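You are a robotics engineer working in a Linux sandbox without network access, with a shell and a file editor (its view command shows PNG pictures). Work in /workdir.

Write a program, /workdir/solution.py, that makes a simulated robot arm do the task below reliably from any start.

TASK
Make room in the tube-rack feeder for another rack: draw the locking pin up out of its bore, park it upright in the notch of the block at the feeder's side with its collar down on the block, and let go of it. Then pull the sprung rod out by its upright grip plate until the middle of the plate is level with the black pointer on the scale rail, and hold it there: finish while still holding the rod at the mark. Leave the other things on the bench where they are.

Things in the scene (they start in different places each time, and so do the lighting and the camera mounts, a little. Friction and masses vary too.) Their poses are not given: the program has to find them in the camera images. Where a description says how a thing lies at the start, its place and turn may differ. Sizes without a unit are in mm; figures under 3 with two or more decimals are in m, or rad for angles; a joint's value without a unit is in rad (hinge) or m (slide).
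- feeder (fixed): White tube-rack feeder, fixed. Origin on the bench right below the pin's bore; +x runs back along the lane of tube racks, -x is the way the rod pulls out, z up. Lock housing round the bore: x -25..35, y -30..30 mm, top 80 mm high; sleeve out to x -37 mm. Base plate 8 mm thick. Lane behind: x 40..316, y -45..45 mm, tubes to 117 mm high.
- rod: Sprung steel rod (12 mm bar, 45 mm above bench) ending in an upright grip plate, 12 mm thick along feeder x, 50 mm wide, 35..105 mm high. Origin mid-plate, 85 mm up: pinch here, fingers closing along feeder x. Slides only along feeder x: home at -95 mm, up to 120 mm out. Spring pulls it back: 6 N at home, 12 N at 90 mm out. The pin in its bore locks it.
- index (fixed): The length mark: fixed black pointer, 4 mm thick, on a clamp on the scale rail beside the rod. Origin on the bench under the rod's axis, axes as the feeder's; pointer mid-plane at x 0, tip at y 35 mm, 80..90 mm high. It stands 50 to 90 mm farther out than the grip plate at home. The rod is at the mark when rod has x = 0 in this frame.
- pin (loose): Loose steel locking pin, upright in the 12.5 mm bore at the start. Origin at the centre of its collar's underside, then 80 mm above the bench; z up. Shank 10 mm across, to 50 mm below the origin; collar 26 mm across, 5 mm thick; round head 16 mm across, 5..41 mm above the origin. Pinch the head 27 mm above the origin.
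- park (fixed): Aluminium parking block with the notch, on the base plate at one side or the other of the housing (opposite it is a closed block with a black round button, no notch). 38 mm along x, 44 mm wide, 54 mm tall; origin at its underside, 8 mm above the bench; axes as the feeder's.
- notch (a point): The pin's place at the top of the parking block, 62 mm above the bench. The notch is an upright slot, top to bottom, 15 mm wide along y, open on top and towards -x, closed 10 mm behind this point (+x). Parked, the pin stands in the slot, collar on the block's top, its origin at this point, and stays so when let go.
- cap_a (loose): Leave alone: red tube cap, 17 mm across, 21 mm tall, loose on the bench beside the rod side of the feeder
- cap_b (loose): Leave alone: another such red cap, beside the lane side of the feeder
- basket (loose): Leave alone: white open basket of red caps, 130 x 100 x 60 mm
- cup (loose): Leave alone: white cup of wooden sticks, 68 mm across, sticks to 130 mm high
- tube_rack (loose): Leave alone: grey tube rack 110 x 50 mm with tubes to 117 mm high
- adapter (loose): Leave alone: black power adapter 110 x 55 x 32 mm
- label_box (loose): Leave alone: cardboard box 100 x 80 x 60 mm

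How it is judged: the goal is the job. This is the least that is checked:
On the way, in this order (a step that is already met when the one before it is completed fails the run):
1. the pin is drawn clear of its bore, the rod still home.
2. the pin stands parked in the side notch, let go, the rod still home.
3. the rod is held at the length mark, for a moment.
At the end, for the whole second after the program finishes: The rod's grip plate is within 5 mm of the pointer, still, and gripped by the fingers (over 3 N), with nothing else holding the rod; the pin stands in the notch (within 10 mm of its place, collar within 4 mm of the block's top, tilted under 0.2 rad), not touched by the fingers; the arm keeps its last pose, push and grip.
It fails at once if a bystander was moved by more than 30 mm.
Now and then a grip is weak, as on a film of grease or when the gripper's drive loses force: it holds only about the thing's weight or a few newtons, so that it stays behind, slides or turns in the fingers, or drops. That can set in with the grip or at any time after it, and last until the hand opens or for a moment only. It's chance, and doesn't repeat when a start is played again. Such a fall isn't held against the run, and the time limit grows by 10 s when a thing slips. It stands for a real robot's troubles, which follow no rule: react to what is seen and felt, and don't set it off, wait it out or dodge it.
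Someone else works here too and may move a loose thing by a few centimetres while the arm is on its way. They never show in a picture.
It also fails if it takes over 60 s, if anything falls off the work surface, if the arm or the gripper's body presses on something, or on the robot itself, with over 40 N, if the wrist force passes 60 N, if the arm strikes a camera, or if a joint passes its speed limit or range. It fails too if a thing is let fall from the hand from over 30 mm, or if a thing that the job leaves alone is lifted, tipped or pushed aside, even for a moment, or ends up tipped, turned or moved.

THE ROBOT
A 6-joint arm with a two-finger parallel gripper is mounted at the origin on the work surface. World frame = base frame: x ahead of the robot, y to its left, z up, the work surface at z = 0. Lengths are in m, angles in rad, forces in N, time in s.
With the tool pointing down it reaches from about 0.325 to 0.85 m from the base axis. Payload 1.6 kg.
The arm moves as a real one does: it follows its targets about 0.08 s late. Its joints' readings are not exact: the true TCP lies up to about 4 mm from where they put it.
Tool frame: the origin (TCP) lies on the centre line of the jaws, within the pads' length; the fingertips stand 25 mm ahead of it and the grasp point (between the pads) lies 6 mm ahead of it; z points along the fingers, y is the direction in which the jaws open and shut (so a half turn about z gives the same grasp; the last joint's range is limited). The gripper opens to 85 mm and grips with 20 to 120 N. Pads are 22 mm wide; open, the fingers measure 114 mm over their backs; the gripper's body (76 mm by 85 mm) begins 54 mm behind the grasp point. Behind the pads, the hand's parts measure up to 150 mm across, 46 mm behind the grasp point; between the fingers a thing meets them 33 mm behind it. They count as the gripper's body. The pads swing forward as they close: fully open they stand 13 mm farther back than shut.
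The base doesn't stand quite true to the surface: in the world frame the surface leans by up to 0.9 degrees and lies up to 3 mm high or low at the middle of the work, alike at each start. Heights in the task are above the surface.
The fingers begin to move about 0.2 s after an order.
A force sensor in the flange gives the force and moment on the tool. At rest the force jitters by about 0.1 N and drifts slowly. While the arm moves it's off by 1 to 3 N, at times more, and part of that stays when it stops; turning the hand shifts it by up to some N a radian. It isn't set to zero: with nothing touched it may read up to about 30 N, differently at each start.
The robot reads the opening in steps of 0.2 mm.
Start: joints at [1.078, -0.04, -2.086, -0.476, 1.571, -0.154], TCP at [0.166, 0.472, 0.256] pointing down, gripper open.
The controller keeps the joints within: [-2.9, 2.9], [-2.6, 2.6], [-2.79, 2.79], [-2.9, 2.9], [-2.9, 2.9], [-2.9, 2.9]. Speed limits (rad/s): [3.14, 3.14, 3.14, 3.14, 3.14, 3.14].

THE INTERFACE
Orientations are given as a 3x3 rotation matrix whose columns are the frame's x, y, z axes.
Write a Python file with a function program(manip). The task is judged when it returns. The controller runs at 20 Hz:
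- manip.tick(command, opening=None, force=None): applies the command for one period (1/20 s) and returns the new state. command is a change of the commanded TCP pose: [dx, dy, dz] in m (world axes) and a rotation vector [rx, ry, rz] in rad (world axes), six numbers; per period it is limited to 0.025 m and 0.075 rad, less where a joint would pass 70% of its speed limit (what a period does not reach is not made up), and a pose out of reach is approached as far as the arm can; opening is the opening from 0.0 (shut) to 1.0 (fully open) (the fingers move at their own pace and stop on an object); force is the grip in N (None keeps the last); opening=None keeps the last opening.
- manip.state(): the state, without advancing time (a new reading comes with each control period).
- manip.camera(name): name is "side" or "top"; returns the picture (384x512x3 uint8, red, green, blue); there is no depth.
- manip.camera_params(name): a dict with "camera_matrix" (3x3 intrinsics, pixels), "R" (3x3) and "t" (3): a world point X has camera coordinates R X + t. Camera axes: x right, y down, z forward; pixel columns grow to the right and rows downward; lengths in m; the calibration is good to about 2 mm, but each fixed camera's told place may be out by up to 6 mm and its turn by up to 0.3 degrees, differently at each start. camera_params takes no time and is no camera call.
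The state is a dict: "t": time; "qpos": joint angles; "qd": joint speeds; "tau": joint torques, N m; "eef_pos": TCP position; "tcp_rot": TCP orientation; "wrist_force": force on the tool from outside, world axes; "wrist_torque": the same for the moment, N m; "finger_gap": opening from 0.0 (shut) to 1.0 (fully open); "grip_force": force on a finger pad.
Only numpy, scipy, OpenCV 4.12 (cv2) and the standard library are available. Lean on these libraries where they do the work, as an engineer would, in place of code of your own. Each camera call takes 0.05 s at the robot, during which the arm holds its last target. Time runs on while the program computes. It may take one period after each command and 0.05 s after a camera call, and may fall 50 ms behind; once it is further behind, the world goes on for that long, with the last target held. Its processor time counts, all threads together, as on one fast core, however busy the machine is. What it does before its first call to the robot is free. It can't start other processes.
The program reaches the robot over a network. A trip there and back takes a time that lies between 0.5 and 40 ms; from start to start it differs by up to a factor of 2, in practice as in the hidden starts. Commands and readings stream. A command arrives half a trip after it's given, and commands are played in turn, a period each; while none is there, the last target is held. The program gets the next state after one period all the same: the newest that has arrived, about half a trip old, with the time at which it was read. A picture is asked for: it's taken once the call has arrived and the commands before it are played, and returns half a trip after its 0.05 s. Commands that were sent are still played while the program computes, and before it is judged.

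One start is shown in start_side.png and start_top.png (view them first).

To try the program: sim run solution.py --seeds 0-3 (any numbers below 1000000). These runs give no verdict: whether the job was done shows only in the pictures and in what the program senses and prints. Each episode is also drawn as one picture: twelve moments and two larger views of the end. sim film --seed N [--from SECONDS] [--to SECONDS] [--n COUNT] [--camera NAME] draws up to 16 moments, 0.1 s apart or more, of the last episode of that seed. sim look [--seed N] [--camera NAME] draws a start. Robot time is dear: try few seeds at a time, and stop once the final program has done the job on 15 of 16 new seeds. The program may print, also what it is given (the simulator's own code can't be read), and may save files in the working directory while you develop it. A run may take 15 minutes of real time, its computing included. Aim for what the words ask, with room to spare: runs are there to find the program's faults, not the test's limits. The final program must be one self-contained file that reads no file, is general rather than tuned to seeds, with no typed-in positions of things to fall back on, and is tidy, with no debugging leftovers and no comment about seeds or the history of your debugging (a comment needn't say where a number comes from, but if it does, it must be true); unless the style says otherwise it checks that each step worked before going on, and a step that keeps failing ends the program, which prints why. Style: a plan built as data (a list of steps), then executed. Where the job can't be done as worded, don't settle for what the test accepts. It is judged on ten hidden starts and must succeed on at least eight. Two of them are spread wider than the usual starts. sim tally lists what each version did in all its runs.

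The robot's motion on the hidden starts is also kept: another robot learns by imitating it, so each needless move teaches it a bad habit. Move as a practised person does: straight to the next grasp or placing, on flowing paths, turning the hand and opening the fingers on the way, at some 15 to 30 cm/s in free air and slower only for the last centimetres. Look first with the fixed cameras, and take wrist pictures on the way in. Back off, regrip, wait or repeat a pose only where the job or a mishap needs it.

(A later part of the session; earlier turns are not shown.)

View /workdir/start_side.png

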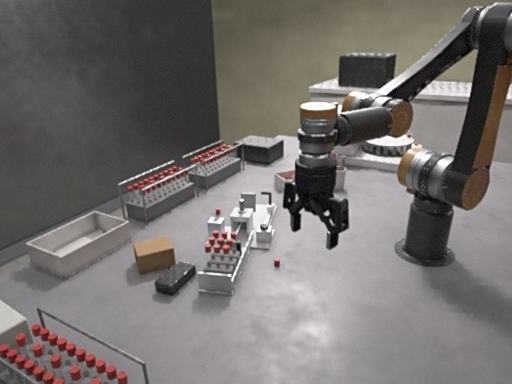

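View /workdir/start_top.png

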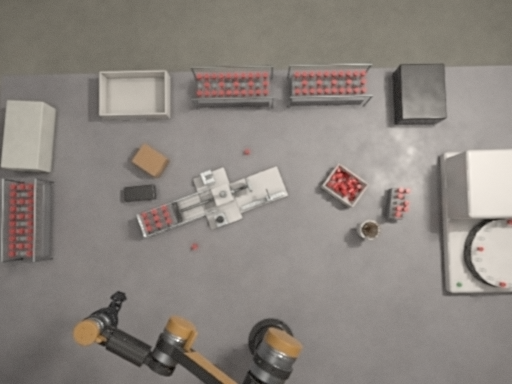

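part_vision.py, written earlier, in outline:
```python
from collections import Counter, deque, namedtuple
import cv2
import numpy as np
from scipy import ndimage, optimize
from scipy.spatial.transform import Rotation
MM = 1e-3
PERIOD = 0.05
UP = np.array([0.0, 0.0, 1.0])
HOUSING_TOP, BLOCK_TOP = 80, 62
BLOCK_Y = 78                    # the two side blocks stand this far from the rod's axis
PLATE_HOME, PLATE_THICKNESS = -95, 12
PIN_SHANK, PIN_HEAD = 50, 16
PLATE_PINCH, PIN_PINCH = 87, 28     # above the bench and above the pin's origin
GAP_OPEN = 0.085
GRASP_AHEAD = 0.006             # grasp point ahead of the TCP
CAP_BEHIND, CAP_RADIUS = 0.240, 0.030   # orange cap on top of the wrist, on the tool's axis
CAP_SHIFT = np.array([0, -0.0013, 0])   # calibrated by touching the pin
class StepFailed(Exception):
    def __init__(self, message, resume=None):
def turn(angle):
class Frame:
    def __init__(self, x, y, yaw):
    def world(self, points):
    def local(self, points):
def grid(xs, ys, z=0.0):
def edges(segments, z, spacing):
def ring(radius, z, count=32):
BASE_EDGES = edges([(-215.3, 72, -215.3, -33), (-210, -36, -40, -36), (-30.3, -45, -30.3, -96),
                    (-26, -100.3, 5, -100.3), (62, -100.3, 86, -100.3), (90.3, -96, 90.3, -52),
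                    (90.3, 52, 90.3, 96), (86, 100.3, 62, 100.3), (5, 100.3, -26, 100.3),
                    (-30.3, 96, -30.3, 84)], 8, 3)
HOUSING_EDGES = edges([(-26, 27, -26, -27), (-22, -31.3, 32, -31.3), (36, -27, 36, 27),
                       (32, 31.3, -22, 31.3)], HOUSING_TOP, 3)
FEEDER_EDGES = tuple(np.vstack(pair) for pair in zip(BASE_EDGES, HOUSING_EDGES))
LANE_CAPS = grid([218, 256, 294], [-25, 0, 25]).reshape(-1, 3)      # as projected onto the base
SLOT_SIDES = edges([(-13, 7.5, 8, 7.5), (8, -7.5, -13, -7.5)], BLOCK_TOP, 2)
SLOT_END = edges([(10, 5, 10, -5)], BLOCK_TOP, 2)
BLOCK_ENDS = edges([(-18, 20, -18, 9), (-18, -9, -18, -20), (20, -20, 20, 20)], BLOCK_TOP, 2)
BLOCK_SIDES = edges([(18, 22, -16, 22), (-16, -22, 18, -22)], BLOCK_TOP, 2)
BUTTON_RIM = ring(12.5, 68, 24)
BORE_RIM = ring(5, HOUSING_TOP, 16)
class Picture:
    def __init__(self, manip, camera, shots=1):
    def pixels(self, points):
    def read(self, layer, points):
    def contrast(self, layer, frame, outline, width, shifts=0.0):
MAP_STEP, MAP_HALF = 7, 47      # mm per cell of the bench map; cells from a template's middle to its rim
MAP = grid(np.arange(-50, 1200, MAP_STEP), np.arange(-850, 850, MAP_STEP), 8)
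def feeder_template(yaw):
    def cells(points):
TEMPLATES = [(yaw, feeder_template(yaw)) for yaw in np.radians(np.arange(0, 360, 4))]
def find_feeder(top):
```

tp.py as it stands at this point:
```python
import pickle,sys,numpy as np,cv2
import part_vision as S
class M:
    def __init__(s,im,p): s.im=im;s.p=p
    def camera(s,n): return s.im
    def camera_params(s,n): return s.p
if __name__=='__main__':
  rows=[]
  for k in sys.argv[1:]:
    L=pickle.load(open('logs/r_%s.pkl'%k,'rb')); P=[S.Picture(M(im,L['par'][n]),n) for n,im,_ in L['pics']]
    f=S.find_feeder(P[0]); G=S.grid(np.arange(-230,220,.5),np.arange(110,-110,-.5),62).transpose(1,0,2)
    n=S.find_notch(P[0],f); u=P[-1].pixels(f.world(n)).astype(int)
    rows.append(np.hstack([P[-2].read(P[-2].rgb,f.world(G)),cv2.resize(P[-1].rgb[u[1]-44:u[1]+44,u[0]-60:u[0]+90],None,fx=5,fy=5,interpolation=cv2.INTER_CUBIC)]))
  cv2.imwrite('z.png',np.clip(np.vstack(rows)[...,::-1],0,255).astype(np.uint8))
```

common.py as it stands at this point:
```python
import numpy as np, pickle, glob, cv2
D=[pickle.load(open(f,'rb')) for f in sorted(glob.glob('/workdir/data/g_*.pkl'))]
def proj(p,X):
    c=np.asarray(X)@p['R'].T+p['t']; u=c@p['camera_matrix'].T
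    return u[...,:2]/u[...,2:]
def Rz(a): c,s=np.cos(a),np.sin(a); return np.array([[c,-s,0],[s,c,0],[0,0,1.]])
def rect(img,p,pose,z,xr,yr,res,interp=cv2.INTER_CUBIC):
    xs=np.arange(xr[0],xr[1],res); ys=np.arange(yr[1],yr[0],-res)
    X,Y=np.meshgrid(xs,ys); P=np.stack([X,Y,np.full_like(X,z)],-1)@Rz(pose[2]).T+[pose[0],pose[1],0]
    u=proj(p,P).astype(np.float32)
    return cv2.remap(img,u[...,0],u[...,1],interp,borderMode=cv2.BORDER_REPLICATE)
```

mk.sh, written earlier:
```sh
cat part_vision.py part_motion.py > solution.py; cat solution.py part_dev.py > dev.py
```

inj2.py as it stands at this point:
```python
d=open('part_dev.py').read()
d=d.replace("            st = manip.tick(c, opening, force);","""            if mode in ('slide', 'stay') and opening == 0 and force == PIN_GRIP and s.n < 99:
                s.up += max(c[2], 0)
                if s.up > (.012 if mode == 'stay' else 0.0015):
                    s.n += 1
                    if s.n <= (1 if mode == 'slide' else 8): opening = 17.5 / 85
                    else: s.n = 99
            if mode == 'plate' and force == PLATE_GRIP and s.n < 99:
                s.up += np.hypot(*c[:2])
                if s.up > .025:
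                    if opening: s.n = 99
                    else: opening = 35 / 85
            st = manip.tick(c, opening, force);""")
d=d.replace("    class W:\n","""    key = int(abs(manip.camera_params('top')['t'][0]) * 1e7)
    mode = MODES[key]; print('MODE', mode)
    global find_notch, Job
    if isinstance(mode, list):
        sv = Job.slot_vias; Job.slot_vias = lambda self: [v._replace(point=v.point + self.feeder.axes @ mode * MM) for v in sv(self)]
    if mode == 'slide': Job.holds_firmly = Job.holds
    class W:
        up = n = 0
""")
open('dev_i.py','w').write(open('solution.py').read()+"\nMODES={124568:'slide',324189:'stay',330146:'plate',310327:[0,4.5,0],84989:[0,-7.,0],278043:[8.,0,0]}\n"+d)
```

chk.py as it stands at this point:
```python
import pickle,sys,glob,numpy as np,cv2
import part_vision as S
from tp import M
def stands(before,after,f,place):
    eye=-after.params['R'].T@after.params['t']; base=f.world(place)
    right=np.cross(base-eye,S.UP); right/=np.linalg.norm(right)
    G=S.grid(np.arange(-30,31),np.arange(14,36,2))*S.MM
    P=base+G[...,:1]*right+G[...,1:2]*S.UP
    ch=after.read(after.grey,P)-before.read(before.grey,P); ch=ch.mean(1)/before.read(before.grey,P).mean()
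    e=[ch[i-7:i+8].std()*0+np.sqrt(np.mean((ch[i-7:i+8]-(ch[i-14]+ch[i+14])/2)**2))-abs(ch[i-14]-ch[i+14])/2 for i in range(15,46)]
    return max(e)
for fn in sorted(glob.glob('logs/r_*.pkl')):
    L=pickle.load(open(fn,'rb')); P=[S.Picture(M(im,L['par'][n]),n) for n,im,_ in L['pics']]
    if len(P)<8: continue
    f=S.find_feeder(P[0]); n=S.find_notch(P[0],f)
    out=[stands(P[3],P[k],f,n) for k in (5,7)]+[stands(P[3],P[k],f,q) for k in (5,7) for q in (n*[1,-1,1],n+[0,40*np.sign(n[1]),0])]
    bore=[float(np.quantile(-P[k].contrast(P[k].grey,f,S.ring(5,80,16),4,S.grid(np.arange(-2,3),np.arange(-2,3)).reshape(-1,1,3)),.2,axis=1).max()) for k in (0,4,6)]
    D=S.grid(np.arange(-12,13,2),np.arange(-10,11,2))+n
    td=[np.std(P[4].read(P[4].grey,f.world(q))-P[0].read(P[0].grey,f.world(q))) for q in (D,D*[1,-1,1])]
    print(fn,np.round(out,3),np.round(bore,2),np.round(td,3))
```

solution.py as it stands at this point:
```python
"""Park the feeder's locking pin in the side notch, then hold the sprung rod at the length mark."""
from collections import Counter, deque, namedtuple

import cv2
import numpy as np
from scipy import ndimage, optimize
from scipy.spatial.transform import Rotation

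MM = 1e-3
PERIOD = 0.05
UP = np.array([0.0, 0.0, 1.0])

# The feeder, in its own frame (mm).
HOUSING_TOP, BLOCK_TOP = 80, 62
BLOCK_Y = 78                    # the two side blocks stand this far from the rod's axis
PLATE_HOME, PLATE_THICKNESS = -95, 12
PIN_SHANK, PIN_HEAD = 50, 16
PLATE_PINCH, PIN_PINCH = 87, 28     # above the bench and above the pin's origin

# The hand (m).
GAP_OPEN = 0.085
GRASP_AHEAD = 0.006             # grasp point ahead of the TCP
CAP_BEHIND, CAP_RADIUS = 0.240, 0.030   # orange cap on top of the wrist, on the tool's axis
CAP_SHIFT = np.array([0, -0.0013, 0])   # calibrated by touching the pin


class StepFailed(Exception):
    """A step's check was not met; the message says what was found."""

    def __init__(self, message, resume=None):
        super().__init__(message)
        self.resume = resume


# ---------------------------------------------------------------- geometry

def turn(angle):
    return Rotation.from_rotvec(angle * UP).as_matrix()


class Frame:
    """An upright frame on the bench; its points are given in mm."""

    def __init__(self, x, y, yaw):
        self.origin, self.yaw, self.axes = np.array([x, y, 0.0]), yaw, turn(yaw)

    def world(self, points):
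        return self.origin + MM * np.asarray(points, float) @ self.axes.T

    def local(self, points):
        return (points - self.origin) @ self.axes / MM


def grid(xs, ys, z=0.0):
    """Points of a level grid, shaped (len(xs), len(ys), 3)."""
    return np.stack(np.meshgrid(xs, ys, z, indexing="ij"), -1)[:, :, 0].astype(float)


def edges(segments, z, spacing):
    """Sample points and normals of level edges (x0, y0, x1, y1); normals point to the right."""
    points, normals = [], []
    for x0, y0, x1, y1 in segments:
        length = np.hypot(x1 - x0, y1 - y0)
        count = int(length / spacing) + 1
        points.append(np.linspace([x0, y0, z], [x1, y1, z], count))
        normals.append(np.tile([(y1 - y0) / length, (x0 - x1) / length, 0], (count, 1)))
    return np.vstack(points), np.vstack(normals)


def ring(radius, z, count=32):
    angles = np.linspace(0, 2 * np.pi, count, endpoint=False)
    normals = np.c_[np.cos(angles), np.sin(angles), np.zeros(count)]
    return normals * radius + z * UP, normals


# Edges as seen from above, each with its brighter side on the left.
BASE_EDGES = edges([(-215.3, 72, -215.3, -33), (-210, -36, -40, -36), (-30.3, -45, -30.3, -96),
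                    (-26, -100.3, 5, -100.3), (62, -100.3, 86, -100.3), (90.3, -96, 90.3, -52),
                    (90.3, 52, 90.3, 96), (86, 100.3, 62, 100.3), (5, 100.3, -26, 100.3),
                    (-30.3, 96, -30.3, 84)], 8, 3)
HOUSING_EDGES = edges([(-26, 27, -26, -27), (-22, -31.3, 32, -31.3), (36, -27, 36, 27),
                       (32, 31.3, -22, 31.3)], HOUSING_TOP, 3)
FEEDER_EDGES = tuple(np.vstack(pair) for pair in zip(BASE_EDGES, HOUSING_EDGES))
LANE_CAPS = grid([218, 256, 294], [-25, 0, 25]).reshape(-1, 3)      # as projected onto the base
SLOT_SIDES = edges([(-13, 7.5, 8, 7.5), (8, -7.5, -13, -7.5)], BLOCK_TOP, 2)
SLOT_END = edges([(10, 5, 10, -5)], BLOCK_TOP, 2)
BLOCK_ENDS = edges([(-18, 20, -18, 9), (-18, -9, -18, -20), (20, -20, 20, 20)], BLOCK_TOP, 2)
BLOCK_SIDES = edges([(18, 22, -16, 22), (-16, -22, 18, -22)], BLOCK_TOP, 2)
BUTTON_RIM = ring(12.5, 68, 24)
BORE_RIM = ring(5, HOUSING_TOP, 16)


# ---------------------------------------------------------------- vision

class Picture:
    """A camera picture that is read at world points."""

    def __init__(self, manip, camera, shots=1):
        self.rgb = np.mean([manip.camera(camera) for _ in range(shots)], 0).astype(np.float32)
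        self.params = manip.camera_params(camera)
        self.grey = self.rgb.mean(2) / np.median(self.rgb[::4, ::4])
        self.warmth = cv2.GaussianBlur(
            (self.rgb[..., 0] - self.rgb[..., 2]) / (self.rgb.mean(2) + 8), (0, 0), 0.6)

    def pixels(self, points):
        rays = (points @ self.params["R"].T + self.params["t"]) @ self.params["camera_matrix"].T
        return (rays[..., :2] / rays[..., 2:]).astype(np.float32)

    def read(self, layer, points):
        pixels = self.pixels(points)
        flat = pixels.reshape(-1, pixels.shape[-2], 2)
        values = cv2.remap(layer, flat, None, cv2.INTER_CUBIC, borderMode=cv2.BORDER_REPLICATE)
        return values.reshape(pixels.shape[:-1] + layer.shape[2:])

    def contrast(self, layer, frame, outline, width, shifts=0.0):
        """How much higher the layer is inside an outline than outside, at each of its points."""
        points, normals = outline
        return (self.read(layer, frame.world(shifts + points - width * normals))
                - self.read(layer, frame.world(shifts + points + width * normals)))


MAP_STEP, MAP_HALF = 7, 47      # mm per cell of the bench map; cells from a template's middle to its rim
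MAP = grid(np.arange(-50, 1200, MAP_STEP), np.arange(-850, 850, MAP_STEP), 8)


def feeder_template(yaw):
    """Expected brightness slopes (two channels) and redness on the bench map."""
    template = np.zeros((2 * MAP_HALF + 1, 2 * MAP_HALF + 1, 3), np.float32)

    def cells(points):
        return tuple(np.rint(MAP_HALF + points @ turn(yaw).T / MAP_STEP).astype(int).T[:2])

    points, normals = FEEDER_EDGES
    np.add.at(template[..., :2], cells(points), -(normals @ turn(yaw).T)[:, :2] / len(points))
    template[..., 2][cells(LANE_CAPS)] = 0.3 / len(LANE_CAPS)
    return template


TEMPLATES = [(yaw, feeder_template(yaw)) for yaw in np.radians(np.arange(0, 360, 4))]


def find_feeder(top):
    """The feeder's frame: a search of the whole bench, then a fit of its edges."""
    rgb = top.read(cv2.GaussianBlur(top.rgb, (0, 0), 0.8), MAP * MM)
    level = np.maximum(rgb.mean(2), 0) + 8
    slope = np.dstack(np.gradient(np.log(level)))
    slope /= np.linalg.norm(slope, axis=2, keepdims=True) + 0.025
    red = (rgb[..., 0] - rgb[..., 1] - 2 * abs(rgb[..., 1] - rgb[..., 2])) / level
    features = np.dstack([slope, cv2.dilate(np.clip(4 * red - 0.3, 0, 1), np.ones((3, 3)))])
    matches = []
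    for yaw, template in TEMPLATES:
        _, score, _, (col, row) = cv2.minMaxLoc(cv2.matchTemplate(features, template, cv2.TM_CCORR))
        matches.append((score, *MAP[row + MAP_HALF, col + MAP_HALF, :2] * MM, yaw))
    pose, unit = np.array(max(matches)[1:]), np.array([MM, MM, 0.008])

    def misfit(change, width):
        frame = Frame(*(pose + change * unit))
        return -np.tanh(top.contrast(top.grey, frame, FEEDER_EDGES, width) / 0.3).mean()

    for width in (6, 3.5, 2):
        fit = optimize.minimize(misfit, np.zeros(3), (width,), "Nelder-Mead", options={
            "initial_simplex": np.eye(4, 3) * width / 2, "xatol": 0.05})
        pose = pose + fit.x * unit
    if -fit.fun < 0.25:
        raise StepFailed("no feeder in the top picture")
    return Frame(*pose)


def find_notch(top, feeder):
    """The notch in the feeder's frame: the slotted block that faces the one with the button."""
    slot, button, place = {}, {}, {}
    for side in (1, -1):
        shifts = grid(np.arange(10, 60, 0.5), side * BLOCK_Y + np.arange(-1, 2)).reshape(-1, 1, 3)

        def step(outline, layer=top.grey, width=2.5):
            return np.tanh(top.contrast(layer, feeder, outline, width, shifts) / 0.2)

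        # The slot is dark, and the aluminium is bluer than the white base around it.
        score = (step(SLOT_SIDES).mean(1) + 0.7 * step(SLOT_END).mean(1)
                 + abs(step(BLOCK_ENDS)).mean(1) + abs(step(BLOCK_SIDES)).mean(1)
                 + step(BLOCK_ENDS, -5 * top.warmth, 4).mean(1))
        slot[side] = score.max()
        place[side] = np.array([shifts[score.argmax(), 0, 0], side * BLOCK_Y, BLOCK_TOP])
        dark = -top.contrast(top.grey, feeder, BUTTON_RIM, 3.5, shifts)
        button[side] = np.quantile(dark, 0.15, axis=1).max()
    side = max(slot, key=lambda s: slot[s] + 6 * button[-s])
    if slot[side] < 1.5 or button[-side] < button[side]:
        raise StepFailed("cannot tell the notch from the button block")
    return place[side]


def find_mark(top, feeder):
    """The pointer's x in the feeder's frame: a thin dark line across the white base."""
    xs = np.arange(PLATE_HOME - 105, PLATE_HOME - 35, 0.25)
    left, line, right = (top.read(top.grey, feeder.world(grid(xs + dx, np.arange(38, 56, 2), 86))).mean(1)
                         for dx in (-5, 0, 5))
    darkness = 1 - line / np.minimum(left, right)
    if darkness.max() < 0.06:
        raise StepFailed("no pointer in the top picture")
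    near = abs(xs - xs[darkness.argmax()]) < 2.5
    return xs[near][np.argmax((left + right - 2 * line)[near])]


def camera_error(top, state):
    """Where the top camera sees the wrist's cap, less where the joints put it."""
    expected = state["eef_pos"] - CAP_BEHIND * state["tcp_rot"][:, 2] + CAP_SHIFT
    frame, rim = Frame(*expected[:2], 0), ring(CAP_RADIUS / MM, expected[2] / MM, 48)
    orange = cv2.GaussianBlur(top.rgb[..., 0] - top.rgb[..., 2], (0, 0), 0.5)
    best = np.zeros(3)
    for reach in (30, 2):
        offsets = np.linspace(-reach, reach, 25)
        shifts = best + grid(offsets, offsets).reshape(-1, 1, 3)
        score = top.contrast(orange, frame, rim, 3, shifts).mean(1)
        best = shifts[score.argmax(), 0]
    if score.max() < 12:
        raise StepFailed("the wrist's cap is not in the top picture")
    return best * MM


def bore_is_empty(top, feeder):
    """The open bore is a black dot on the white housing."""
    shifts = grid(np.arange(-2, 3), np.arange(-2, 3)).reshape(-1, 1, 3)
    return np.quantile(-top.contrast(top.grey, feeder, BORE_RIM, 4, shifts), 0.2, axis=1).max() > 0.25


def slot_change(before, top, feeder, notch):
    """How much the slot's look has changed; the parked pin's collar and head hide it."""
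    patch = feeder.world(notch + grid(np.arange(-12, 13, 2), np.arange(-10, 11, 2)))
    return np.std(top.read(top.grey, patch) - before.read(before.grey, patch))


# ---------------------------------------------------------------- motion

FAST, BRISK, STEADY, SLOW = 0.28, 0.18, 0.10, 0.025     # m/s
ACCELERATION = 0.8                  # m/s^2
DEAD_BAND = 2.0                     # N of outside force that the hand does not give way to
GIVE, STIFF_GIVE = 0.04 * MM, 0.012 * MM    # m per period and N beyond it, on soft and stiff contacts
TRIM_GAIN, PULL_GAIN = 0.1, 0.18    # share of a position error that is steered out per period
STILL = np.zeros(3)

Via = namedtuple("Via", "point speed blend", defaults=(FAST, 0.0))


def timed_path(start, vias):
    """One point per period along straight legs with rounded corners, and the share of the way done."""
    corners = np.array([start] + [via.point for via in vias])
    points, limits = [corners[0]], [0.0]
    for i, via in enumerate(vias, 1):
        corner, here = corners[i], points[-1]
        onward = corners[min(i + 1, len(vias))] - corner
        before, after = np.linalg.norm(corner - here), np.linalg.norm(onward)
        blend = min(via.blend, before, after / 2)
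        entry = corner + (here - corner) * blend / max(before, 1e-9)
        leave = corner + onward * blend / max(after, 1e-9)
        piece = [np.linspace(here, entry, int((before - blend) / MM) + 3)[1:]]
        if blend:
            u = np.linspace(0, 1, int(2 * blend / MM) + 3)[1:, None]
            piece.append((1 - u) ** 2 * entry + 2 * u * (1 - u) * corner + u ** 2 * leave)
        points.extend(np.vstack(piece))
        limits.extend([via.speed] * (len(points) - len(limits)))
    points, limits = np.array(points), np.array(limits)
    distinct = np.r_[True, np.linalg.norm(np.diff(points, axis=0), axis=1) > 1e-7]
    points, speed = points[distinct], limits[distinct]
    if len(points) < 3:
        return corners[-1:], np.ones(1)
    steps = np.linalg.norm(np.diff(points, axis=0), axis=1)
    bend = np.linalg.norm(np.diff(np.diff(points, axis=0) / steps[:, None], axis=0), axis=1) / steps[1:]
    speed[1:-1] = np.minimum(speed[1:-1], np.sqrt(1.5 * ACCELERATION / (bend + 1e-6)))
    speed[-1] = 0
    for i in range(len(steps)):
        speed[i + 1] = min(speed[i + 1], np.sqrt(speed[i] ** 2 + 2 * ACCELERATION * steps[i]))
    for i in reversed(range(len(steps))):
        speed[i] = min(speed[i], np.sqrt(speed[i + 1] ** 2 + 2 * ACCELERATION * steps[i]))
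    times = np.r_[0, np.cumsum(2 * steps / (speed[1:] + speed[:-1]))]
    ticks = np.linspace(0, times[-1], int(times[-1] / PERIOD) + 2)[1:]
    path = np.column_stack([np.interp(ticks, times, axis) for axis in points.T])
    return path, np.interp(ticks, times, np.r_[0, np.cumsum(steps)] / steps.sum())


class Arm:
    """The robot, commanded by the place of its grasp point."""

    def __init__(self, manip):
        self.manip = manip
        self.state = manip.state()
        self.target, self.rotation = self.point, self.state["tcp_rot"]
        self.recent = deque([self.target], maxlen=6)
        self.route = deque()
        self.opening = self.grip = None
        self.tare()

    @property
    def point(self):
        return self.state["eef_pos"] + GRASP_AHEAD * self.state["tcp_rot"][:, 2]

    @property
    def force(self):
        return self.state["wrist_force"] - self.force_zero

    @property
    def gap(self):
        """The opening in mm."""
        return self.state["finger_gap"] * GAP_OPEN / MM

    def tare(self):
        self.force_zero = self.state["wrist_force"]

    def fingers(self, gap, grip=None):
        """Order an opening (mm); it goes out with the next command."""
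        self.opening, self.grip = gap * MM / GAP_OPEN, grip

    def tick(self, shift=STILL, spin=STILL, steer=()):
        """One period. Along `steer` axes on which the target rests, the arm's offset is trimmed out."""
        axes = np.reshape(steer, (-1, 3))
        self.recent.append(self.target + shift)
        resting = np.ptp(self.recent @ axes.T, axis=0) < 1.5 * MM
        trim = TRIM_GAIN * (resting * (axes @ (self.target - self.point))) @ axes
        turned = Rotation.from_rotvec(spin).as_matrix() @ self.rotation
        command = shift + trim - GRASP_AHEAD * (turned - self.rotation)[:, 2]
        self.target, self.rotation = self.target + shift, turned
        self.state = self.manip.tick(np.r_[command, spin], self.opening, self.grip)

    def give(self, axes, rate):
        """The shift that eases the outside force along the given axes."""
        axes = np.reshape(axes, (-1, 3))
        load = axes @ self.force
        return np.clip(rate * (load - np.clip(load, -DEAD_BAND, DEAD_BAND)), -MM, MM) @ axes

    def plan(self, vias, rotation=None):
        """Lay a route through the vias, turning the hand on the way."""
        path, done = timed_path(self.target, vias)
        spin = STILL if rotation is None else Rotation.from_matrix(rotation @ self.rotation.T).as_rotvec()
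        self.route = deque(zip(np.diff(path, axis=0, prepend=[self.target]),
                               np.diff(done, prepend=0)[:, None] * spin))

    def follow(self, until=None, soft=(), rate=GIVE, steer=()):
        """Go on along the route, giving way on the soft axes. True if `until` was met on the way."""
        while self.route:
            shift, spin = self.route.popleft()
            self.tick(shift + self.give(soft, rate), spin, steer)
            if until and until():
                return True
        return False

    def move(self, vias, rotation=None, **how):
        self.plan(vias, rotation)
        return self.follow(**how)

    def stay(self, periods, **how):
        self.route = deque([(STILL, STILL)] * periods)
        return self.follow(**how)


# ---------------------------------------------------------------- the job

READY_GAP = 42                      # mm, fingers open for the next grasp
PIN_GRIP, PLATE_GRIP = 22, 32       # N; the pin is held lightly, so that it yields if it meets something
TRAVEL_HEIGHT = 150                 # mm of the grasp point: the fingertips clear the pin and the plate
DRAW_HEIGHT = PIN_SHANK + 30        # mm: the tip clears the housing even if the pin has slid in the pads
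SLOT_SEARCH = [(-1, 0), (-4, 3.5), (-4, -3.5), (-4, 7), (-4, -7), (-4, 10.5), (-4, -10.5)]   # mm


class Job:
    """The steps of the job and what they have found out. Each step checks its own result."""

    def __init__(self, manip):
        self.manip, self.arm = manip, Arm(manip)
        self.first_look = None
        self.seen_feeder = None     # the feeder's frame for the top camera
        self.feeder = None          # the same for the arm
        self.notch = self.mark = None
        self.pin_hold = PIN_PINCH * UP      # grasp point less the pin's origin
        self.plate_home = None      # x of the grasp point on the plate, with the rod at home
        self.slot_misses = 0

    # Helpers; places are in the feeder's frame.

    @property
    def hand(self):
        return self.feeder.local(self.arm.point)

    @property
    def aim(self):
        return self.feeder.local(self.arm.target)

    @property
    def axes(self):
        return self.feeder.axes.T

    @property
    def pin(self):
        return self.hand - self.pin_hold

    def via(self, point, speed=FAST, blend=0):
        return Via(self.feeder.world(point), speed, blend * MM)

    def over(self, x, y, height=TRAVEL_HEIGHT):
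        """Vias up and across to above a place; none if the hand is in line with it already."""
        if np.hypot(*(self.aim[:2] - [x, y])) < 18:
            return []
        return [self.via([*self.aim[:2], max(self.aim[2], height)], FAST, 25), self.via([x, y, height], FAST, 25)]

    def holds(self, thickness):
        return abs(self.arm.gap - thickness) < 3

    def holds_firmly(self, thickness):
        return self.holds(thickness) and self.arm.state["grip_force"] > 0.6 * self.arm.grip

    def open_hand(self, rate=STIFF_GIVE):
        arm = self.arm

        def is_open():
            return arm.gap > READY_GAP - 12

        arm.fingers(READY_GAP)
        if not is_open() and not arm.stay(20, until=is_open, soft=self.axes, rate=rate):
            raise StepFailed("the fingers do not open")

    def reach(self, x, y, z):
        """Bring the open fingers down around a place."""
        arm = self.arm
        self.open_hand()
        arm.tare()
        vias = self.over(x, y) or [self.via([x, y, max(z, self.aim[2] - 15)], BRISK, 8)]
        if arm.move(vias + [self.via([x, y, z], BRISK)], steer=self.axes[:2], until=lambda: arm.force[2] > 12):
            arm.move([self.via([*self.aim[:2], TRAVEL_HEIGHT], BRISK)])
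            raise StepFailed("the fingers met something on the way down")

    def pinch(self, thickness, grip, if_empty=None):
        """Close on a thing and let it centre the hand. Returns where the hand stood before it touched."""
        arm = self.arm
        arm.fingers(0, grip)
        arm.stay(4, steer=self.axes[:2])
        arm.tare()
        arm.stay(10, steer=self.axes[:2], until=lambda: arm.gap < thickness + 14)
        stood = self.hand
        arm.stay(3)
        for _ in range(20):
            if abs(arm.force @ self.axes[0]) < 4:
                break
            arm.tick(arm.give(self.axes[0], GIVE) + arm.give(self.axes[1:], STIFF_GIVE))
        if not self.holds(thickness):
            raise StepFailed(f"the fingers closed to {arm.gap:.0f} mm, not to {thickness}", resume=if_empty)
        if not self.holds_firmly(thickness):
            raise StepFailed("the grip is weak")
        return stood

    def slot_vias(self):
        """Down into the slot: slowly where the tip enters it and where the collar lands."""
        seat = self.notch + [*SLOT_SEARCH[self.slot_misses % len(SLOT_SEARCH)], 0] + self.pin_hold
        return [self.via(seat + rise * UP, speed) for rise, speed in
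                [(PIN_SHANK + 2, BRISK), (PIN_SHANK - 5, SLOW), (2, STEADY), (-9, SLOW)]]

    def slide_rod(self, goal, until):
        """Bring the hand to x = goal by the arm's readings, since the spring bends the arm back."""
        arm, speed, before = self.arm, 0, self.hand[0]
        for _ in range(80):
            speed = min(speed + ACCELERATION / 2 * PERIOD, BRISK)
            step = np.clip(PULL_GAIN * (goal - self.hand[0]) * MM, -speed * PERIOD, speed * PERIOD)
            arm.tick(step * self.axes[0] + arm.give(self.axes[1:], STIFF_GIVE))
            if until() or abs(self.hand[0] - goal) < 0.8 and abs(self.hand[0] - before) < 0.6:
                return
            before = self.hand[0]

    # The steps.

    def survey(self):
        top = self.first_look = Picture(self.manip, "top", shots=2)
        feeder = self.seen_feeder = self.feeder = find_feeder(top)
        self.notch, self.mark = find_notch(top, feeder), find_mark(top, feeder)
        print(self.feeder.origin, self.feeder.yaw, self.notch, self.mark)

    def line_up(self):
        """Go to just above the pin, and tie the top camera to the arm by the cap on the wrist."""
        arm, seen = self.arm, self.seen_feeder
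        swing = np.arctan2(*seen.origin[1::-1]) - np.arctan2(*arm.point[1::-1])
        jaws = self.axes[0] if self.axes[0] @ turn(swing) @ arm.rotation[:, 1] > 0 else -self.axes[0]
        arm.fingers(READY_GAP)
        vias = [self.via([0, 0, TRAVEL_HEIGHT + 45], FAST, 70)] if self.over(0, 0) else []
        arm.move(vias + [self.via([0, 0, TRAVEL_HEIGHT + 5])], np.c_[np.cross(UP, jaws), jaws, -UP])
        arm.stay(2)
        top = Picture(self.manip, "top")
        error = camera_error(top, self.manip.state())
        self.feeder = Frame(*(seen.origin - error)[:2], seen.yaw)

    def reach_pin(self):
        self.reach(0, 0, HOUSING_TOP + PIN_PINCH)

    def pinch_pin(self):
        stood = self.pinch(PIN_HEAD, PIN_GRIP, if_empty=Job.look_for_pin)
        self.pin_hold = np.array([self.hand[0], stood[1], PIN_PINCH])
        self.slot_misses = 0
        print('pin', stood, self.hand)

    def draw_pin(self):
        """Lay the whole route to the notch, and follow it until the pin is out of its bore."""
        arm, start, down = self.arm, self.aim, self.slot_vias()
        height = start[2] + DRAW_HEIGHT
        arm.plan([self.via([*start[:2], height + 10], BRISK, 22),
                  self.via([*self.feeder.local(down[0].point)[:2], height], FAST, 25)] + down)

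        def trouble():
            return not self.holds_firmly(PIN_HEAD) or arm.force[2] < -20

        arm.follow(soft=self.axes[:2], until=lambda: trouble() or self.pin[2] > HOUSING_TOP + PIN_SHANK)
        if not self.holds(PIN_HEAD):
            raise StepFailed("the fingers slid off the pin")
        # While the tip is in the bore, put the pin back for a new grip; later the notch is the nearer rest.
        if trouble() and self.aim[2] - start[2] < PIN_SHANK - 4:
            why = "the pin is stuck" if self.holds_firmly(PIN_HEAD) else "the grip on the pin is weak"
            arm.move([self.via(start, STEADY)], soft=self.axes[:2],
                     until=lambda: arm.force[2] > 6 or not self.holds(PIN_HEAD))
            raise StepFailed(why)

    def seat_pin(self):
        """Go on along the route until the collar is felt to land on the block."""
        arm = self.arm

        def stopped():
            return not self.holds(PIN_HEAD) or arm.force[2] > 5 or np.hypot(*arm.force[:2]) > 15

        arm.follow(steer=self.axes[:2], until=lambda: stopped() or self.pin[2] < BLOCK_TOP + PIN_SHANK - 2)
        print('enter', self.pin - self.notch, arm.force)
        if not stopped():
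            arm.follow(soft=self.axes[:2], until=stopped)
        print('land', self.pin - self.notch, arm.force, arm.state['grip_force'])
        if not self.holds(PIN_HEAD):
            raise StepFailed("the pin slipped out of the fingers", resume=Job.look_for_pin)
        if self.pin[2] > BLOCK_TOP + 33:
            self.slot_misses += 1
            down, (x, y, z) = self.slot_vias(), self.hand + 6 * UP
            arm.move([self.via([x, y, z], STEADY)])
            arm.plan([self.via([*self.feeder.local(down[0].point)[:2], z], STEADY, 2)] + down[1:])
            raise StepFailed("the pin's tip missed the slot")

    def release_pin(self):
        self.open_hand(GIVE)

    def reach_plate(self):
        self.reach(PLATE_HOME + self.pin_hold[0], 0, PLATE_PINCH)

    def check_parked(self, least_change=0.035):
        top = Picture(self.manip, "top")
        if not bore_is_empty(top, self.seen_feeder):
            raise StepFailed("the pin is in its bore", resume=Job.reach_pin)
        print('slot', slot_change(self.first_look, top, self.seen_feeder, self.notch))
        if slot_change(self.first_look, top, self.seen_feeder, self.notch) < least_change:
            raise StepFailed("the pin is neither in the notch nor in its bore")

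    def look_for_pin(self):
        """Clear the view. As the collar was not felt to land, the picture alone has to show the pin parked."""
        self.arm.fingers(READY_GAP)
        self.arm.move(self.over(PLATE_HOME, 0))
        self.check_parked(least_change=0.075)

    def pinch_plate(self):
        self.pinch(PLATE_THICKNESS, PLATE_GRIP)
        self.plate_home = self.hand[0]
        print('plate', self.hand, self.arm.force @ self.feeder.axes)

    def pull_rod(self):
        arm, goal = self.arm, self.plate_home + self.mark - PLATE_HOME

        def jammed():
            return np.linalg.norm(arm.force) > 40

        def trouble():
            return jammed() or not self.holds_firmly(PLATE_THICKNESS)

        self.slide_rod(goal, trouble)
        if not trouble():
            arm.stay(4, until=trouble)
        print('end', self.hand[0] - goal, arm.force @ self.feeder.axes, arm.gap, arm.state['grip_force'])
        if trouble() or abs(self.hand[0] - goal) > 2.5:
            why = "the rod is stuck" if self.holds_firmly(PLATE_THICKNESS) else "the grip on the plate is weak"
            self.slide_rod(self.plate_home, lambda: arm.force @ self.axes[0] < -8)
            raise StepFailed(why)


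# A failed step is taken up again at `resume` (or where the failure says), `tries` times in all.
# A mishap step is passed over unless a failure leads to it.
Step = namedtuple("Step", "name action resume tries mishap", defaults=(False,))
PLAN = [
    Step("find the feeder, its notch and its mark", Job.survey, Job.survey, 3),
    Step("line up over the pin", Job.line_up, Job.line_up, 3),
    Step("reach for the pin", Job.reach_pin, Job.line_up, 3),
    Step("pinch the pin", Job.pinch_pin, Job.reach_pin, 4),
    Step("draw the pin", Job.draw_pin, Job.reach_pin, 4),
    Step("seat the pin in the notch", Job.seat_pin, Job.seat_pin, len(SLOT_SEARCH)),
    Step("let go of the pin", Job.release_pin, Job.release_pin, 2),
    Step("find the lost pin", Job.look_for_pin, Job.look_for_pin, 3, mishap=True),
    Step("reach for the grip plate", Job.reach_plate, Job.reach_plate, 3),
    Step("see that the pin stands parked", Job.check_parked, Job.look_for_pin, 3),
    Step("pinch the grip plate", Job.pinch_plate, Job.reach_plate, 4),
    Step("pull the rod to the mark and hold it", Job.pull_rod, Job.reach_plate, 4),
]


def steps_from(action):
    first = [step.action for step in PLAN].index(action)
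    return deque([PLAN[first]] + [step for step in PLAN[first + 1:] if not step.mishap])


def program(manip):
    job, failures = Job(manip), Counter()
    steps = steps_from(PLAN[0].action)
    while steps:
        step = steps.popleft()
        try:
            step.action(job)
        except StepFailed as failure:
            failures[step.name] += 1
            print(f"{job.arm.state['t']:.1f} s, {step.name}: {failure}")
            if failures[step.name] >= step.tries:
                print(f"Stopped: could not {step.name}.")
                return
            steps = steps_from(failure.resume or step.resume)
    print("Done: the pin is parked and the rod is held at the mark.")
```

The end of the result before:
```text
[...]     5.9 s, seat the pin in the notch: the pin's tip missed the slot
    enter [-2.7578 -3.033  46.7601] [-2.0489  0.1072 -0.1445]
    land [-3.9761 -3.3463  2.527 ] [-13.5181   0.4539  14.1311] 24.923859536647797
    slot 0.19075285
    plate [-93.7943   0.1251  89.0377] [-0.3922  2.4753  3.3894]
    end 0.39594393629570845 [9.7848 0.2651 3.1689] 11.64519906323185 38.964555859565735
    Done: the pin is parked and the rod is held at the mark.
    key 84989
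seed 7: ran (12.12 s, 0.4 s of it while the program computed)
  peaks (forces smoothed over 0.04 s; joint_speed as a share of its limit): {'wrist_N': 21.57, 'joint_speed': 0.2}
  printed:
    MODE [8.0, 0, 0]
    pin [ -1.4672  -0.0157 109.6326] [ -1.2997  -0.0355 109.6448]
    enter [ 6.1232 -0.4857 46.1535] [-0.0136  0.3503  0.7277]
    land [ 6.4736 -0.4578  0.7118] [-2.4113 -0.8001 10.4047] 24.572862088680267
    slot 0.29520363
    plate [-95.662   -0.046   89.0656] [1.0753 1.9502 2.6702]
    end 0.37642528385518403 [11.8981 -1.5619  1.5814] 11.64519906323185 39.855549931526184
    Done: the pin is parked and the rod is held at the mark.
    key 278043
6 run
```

```bash
cd /workdir; python3 - <<'E'
s=open('part_motion.py').read()
def rep(a,b):
    global s
    assert s.count(a)==1,a
    s=s.replace(a,b)
a=s.index("    def open_hand"); b=s.index("    def reach(self")
s=s[:a]+'''    def open_hand(self, rate=STIFF_GIVE):
        """Open the fingers if they are shut, easing whatever force the hand is left with."""
        arm = self.arm
        if arm.opening == 0:
            wide = np.clip(arm.gap + 20, READY_GAP, GAP_OPEN / MM)
            arm.fingers(wide)
            if not arm.stay(20, until=lambda: arm.gap > wide - 12, soft=self.axes, rate=rate):
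                arm.opening = 0
                raise StepFailed("the fingers do not open")

'''+s[b:]
rep("                arm.opening = 0\n","")
rep("0.28, 0.18, 0.10, 0.025","0.28, 0.18, 0.08, 0.025")
rep("PIN_GRIP, PLATE_GRIP = 22, 32","PIN_GRIP, PLATE_GRIP = 20, 32")
rep("""resume=Job.look_for_pin)
        if self.pin[2] > BLOCK_TOP + 33:""","""resume=Job.look_for_pin)
        overrun = self.hand[2] - self.aim[2] - 3        # the target runs ahead of the hand: take that back
        arm.tick(max(overrun, 0) * MM * UP)
        if self.pin[2] > BLOCK_TOP + 33:""")
rep("Job.release_pin, Job.release_pin, 2","Job.release_pin, Job.release_pin, 1")
open('part_motion.py','w').write(s)
t=open('inj2.py').read()
t=t.replace("if mode == 'plate' and force == PLATE_GRIP and s.n < 99:","if mode == 'plate' and (force == PLATE_GRIP or s.up) and s.n < 99:").replace("if opening: s.n = 99","if opening > .5: s.n = 99").replace("else: opening = 35 / 85","else: opening = 30 / 85")
open('inj2.py','w').write(t)
E
sh mk.sh; python3 inj2.py; sim run dev_i.py --seeds 2,4,6 | grep -v -e drawn -e '^    \['
cat > push.py <<'E'
import pickle,glob,numpy as np,cv2
import part_vision as S
from tp import M
from common import D
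def edge(P,f,x0,z):
    xs=np.arange(x0-12,x0+12,.25); ys=np.r_[-28:-10:2,12:30:2]
    r=lambda d:P.read(P.grey,f.world(S.grid(xs+d,ys,z))).mean(1)
    return xs,r
rows=[]
for fn in sorted(glob.glob('logs/r_*.pkl')):
    L=pickle.load(open(fn,'rb')); P=[S.Picture(M(im,L['par'][n]),n) for n,im,_ in L['pics']]
    if L['s'][-1][3]['grip_force']<20 or fn[7:-4] in('237688','466807'): continue
    f=S.find_feeder(P[0]); m=S.find_mark(P[0],f); eye=f.local(-P[0].params['R'].T@P[0].params['t'])
    # dark-to-bright edge on the pusher's lane side, at its top
    xs,r=edge(P[-2],f,m+95+172,70); e=xs[np.argmax(r(2)-r(-2))]
    xs0,r0=edge(P[0],f,165,70)
    rows.append((m,e-(m+95),eye[0]-e)); print(fn,m,round(e-(m+95),2),round(eye[0]-e))
r=np.array(rows); print(r[:,1].mean(),r[:,1].std(),np.polyfit(r[:,0],r[:,1],1))
E
python3 push.py
```

```text
seed 2: ran (11.64 s, 0.41 s of it while the program computed)
  peaks (forces smoothed over 0.04 s; joint_speed as a share of its limit): {'wrist_N': 27.5, 'joint_speed': 0.22}
  printed:
    MODE slide
    pin [  0.4388   0.3336 109.5933] [ -0.1204   0.1954 109.632 ]
    enter [-1.7209 -0.3812 46.4578] [ 0.0545 -0.6329  0.0934]
    land [-0.3418 -0.7434 21.0821] [-1.7857 -0.0306 15.0237] 23.362429440021515
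    slot 0.21752083
    plate [-96.4052   0.1093  89.0722] [-3.6209  4.4894  4.6879]
    end 0.0805168557338618 [11.0689 -1.7286  1.0109] 11.64519906323185 37.2126442193985
    Done: the pin is parked and the rod is held at the mark.
    key 124568
seed 4: ran (14.49 s, 0.4 s of it while the program computed)
  peaks (forces smoothed over 0.04 s; joint_speed as a share of its limit): {'wrist_N': 15.17, 'joint_speed': 0.22}
  printed:
    MODE plate
    pin [ -0.1365   0.2766 109.8093] [ -0.0487   0.2632 109.7925]
    enter [-1.7516 -0.5484 47.951 ] [ 0.0012  0.2026 -0.8404]
    land [-0.7017 -0.7067  0.886 ] [-2.8019  0.3071 10.7965] 23.333477675914764
    slot 0.24744079
    plate [-94.8429  -0.0756  89.0382] [0.774  0.9056 1.6981]
    end 21.661609156612855 [ 7.8702 -5.178   0.3523] 16.30327868852459 4.937532395124435
    10.8 s, pull the rod to the mark and hold it: the grip on the plate is weak
    slot 0.24295536
    plate [-94.8398  -0.2042  88.9858] [1.2097 0.9237 3.5791]
    end 0.36639802794965703 [10.1252 -3.4314  3.0234] 11.64519906323185 38.94539773464203
    Done: the pin is parked and the rod is held at the mark.
    key 330146
seed 6: ran (12.24 s, 0.42 s of it while the program computed)
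  peaks (forces smoothed over 0.04 s; joint_speed as a share of its limit): {'wrist_N': 26.21, 'joint_speed': 0.23}
  printed:
    MODE [0, -7.0, 0]
    pin [  0.1502   0.0763 109.7954] [  0.2922   0.0524 109.789 ]
    enter [-1.5773 -8.1587 52.6658] [-0.4593 -0.548   6.2365]
    land [-1.5773 -8.1587 52.6658] [-0.4593 -0.548   6.2365] 22.645370364189148
    6.0 s, seat the pin in the notch: the pin's tip missed the slot
    enter [-2.8411 -2.9906 46.9522] [-2.1079 -0.3219 -0.024 ]
    land [-3.9916 -3.2442  2.5238] [-11.8607   0.1852  13.9081] 23.278744518756866
    slot 0.20603976
    plate [-93.9236   0.1063  89.0441] [-0.0205  3.2689  4.3479]
    end 0.41350560633867417 [10.7416  0.7447  3.594 ] 11.64519906323185 39.226407408714294
    Done: the pin is parked and the rod is held at the mark.
    key 84989
3 run
logs/r_114241.pkl -158.75 172.5 -163
logs/r_124568.pkl -162.0 170.0 -45
logs/r_200297.pkl -172.0 172.0 -216
logs/r_216711.pkl -170.5 171.75 -269
logs/r_278043.pkl -173.5 169.25 -94
logs/r_310327.pkl -183.5 168.75 -241
logs/r_321828.pkl -146.0 169.75 -171
logs/r_324189.pkl -181.5 170.5 -128
logs/r_330146.pkl -159.75 171.5 -152
logs/r_379145.pkl -162.25 171.5 -183
logs/r_415949.pkl -177.0 169.5 -143
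logs/r_472637.pkl -159.75 172.75 -91
logs/r_84989.pkl -145.75 171.25 -201
170.84615384615384 1.2501479202419237 [4.06885931e-02 1.77582463e+02]
```

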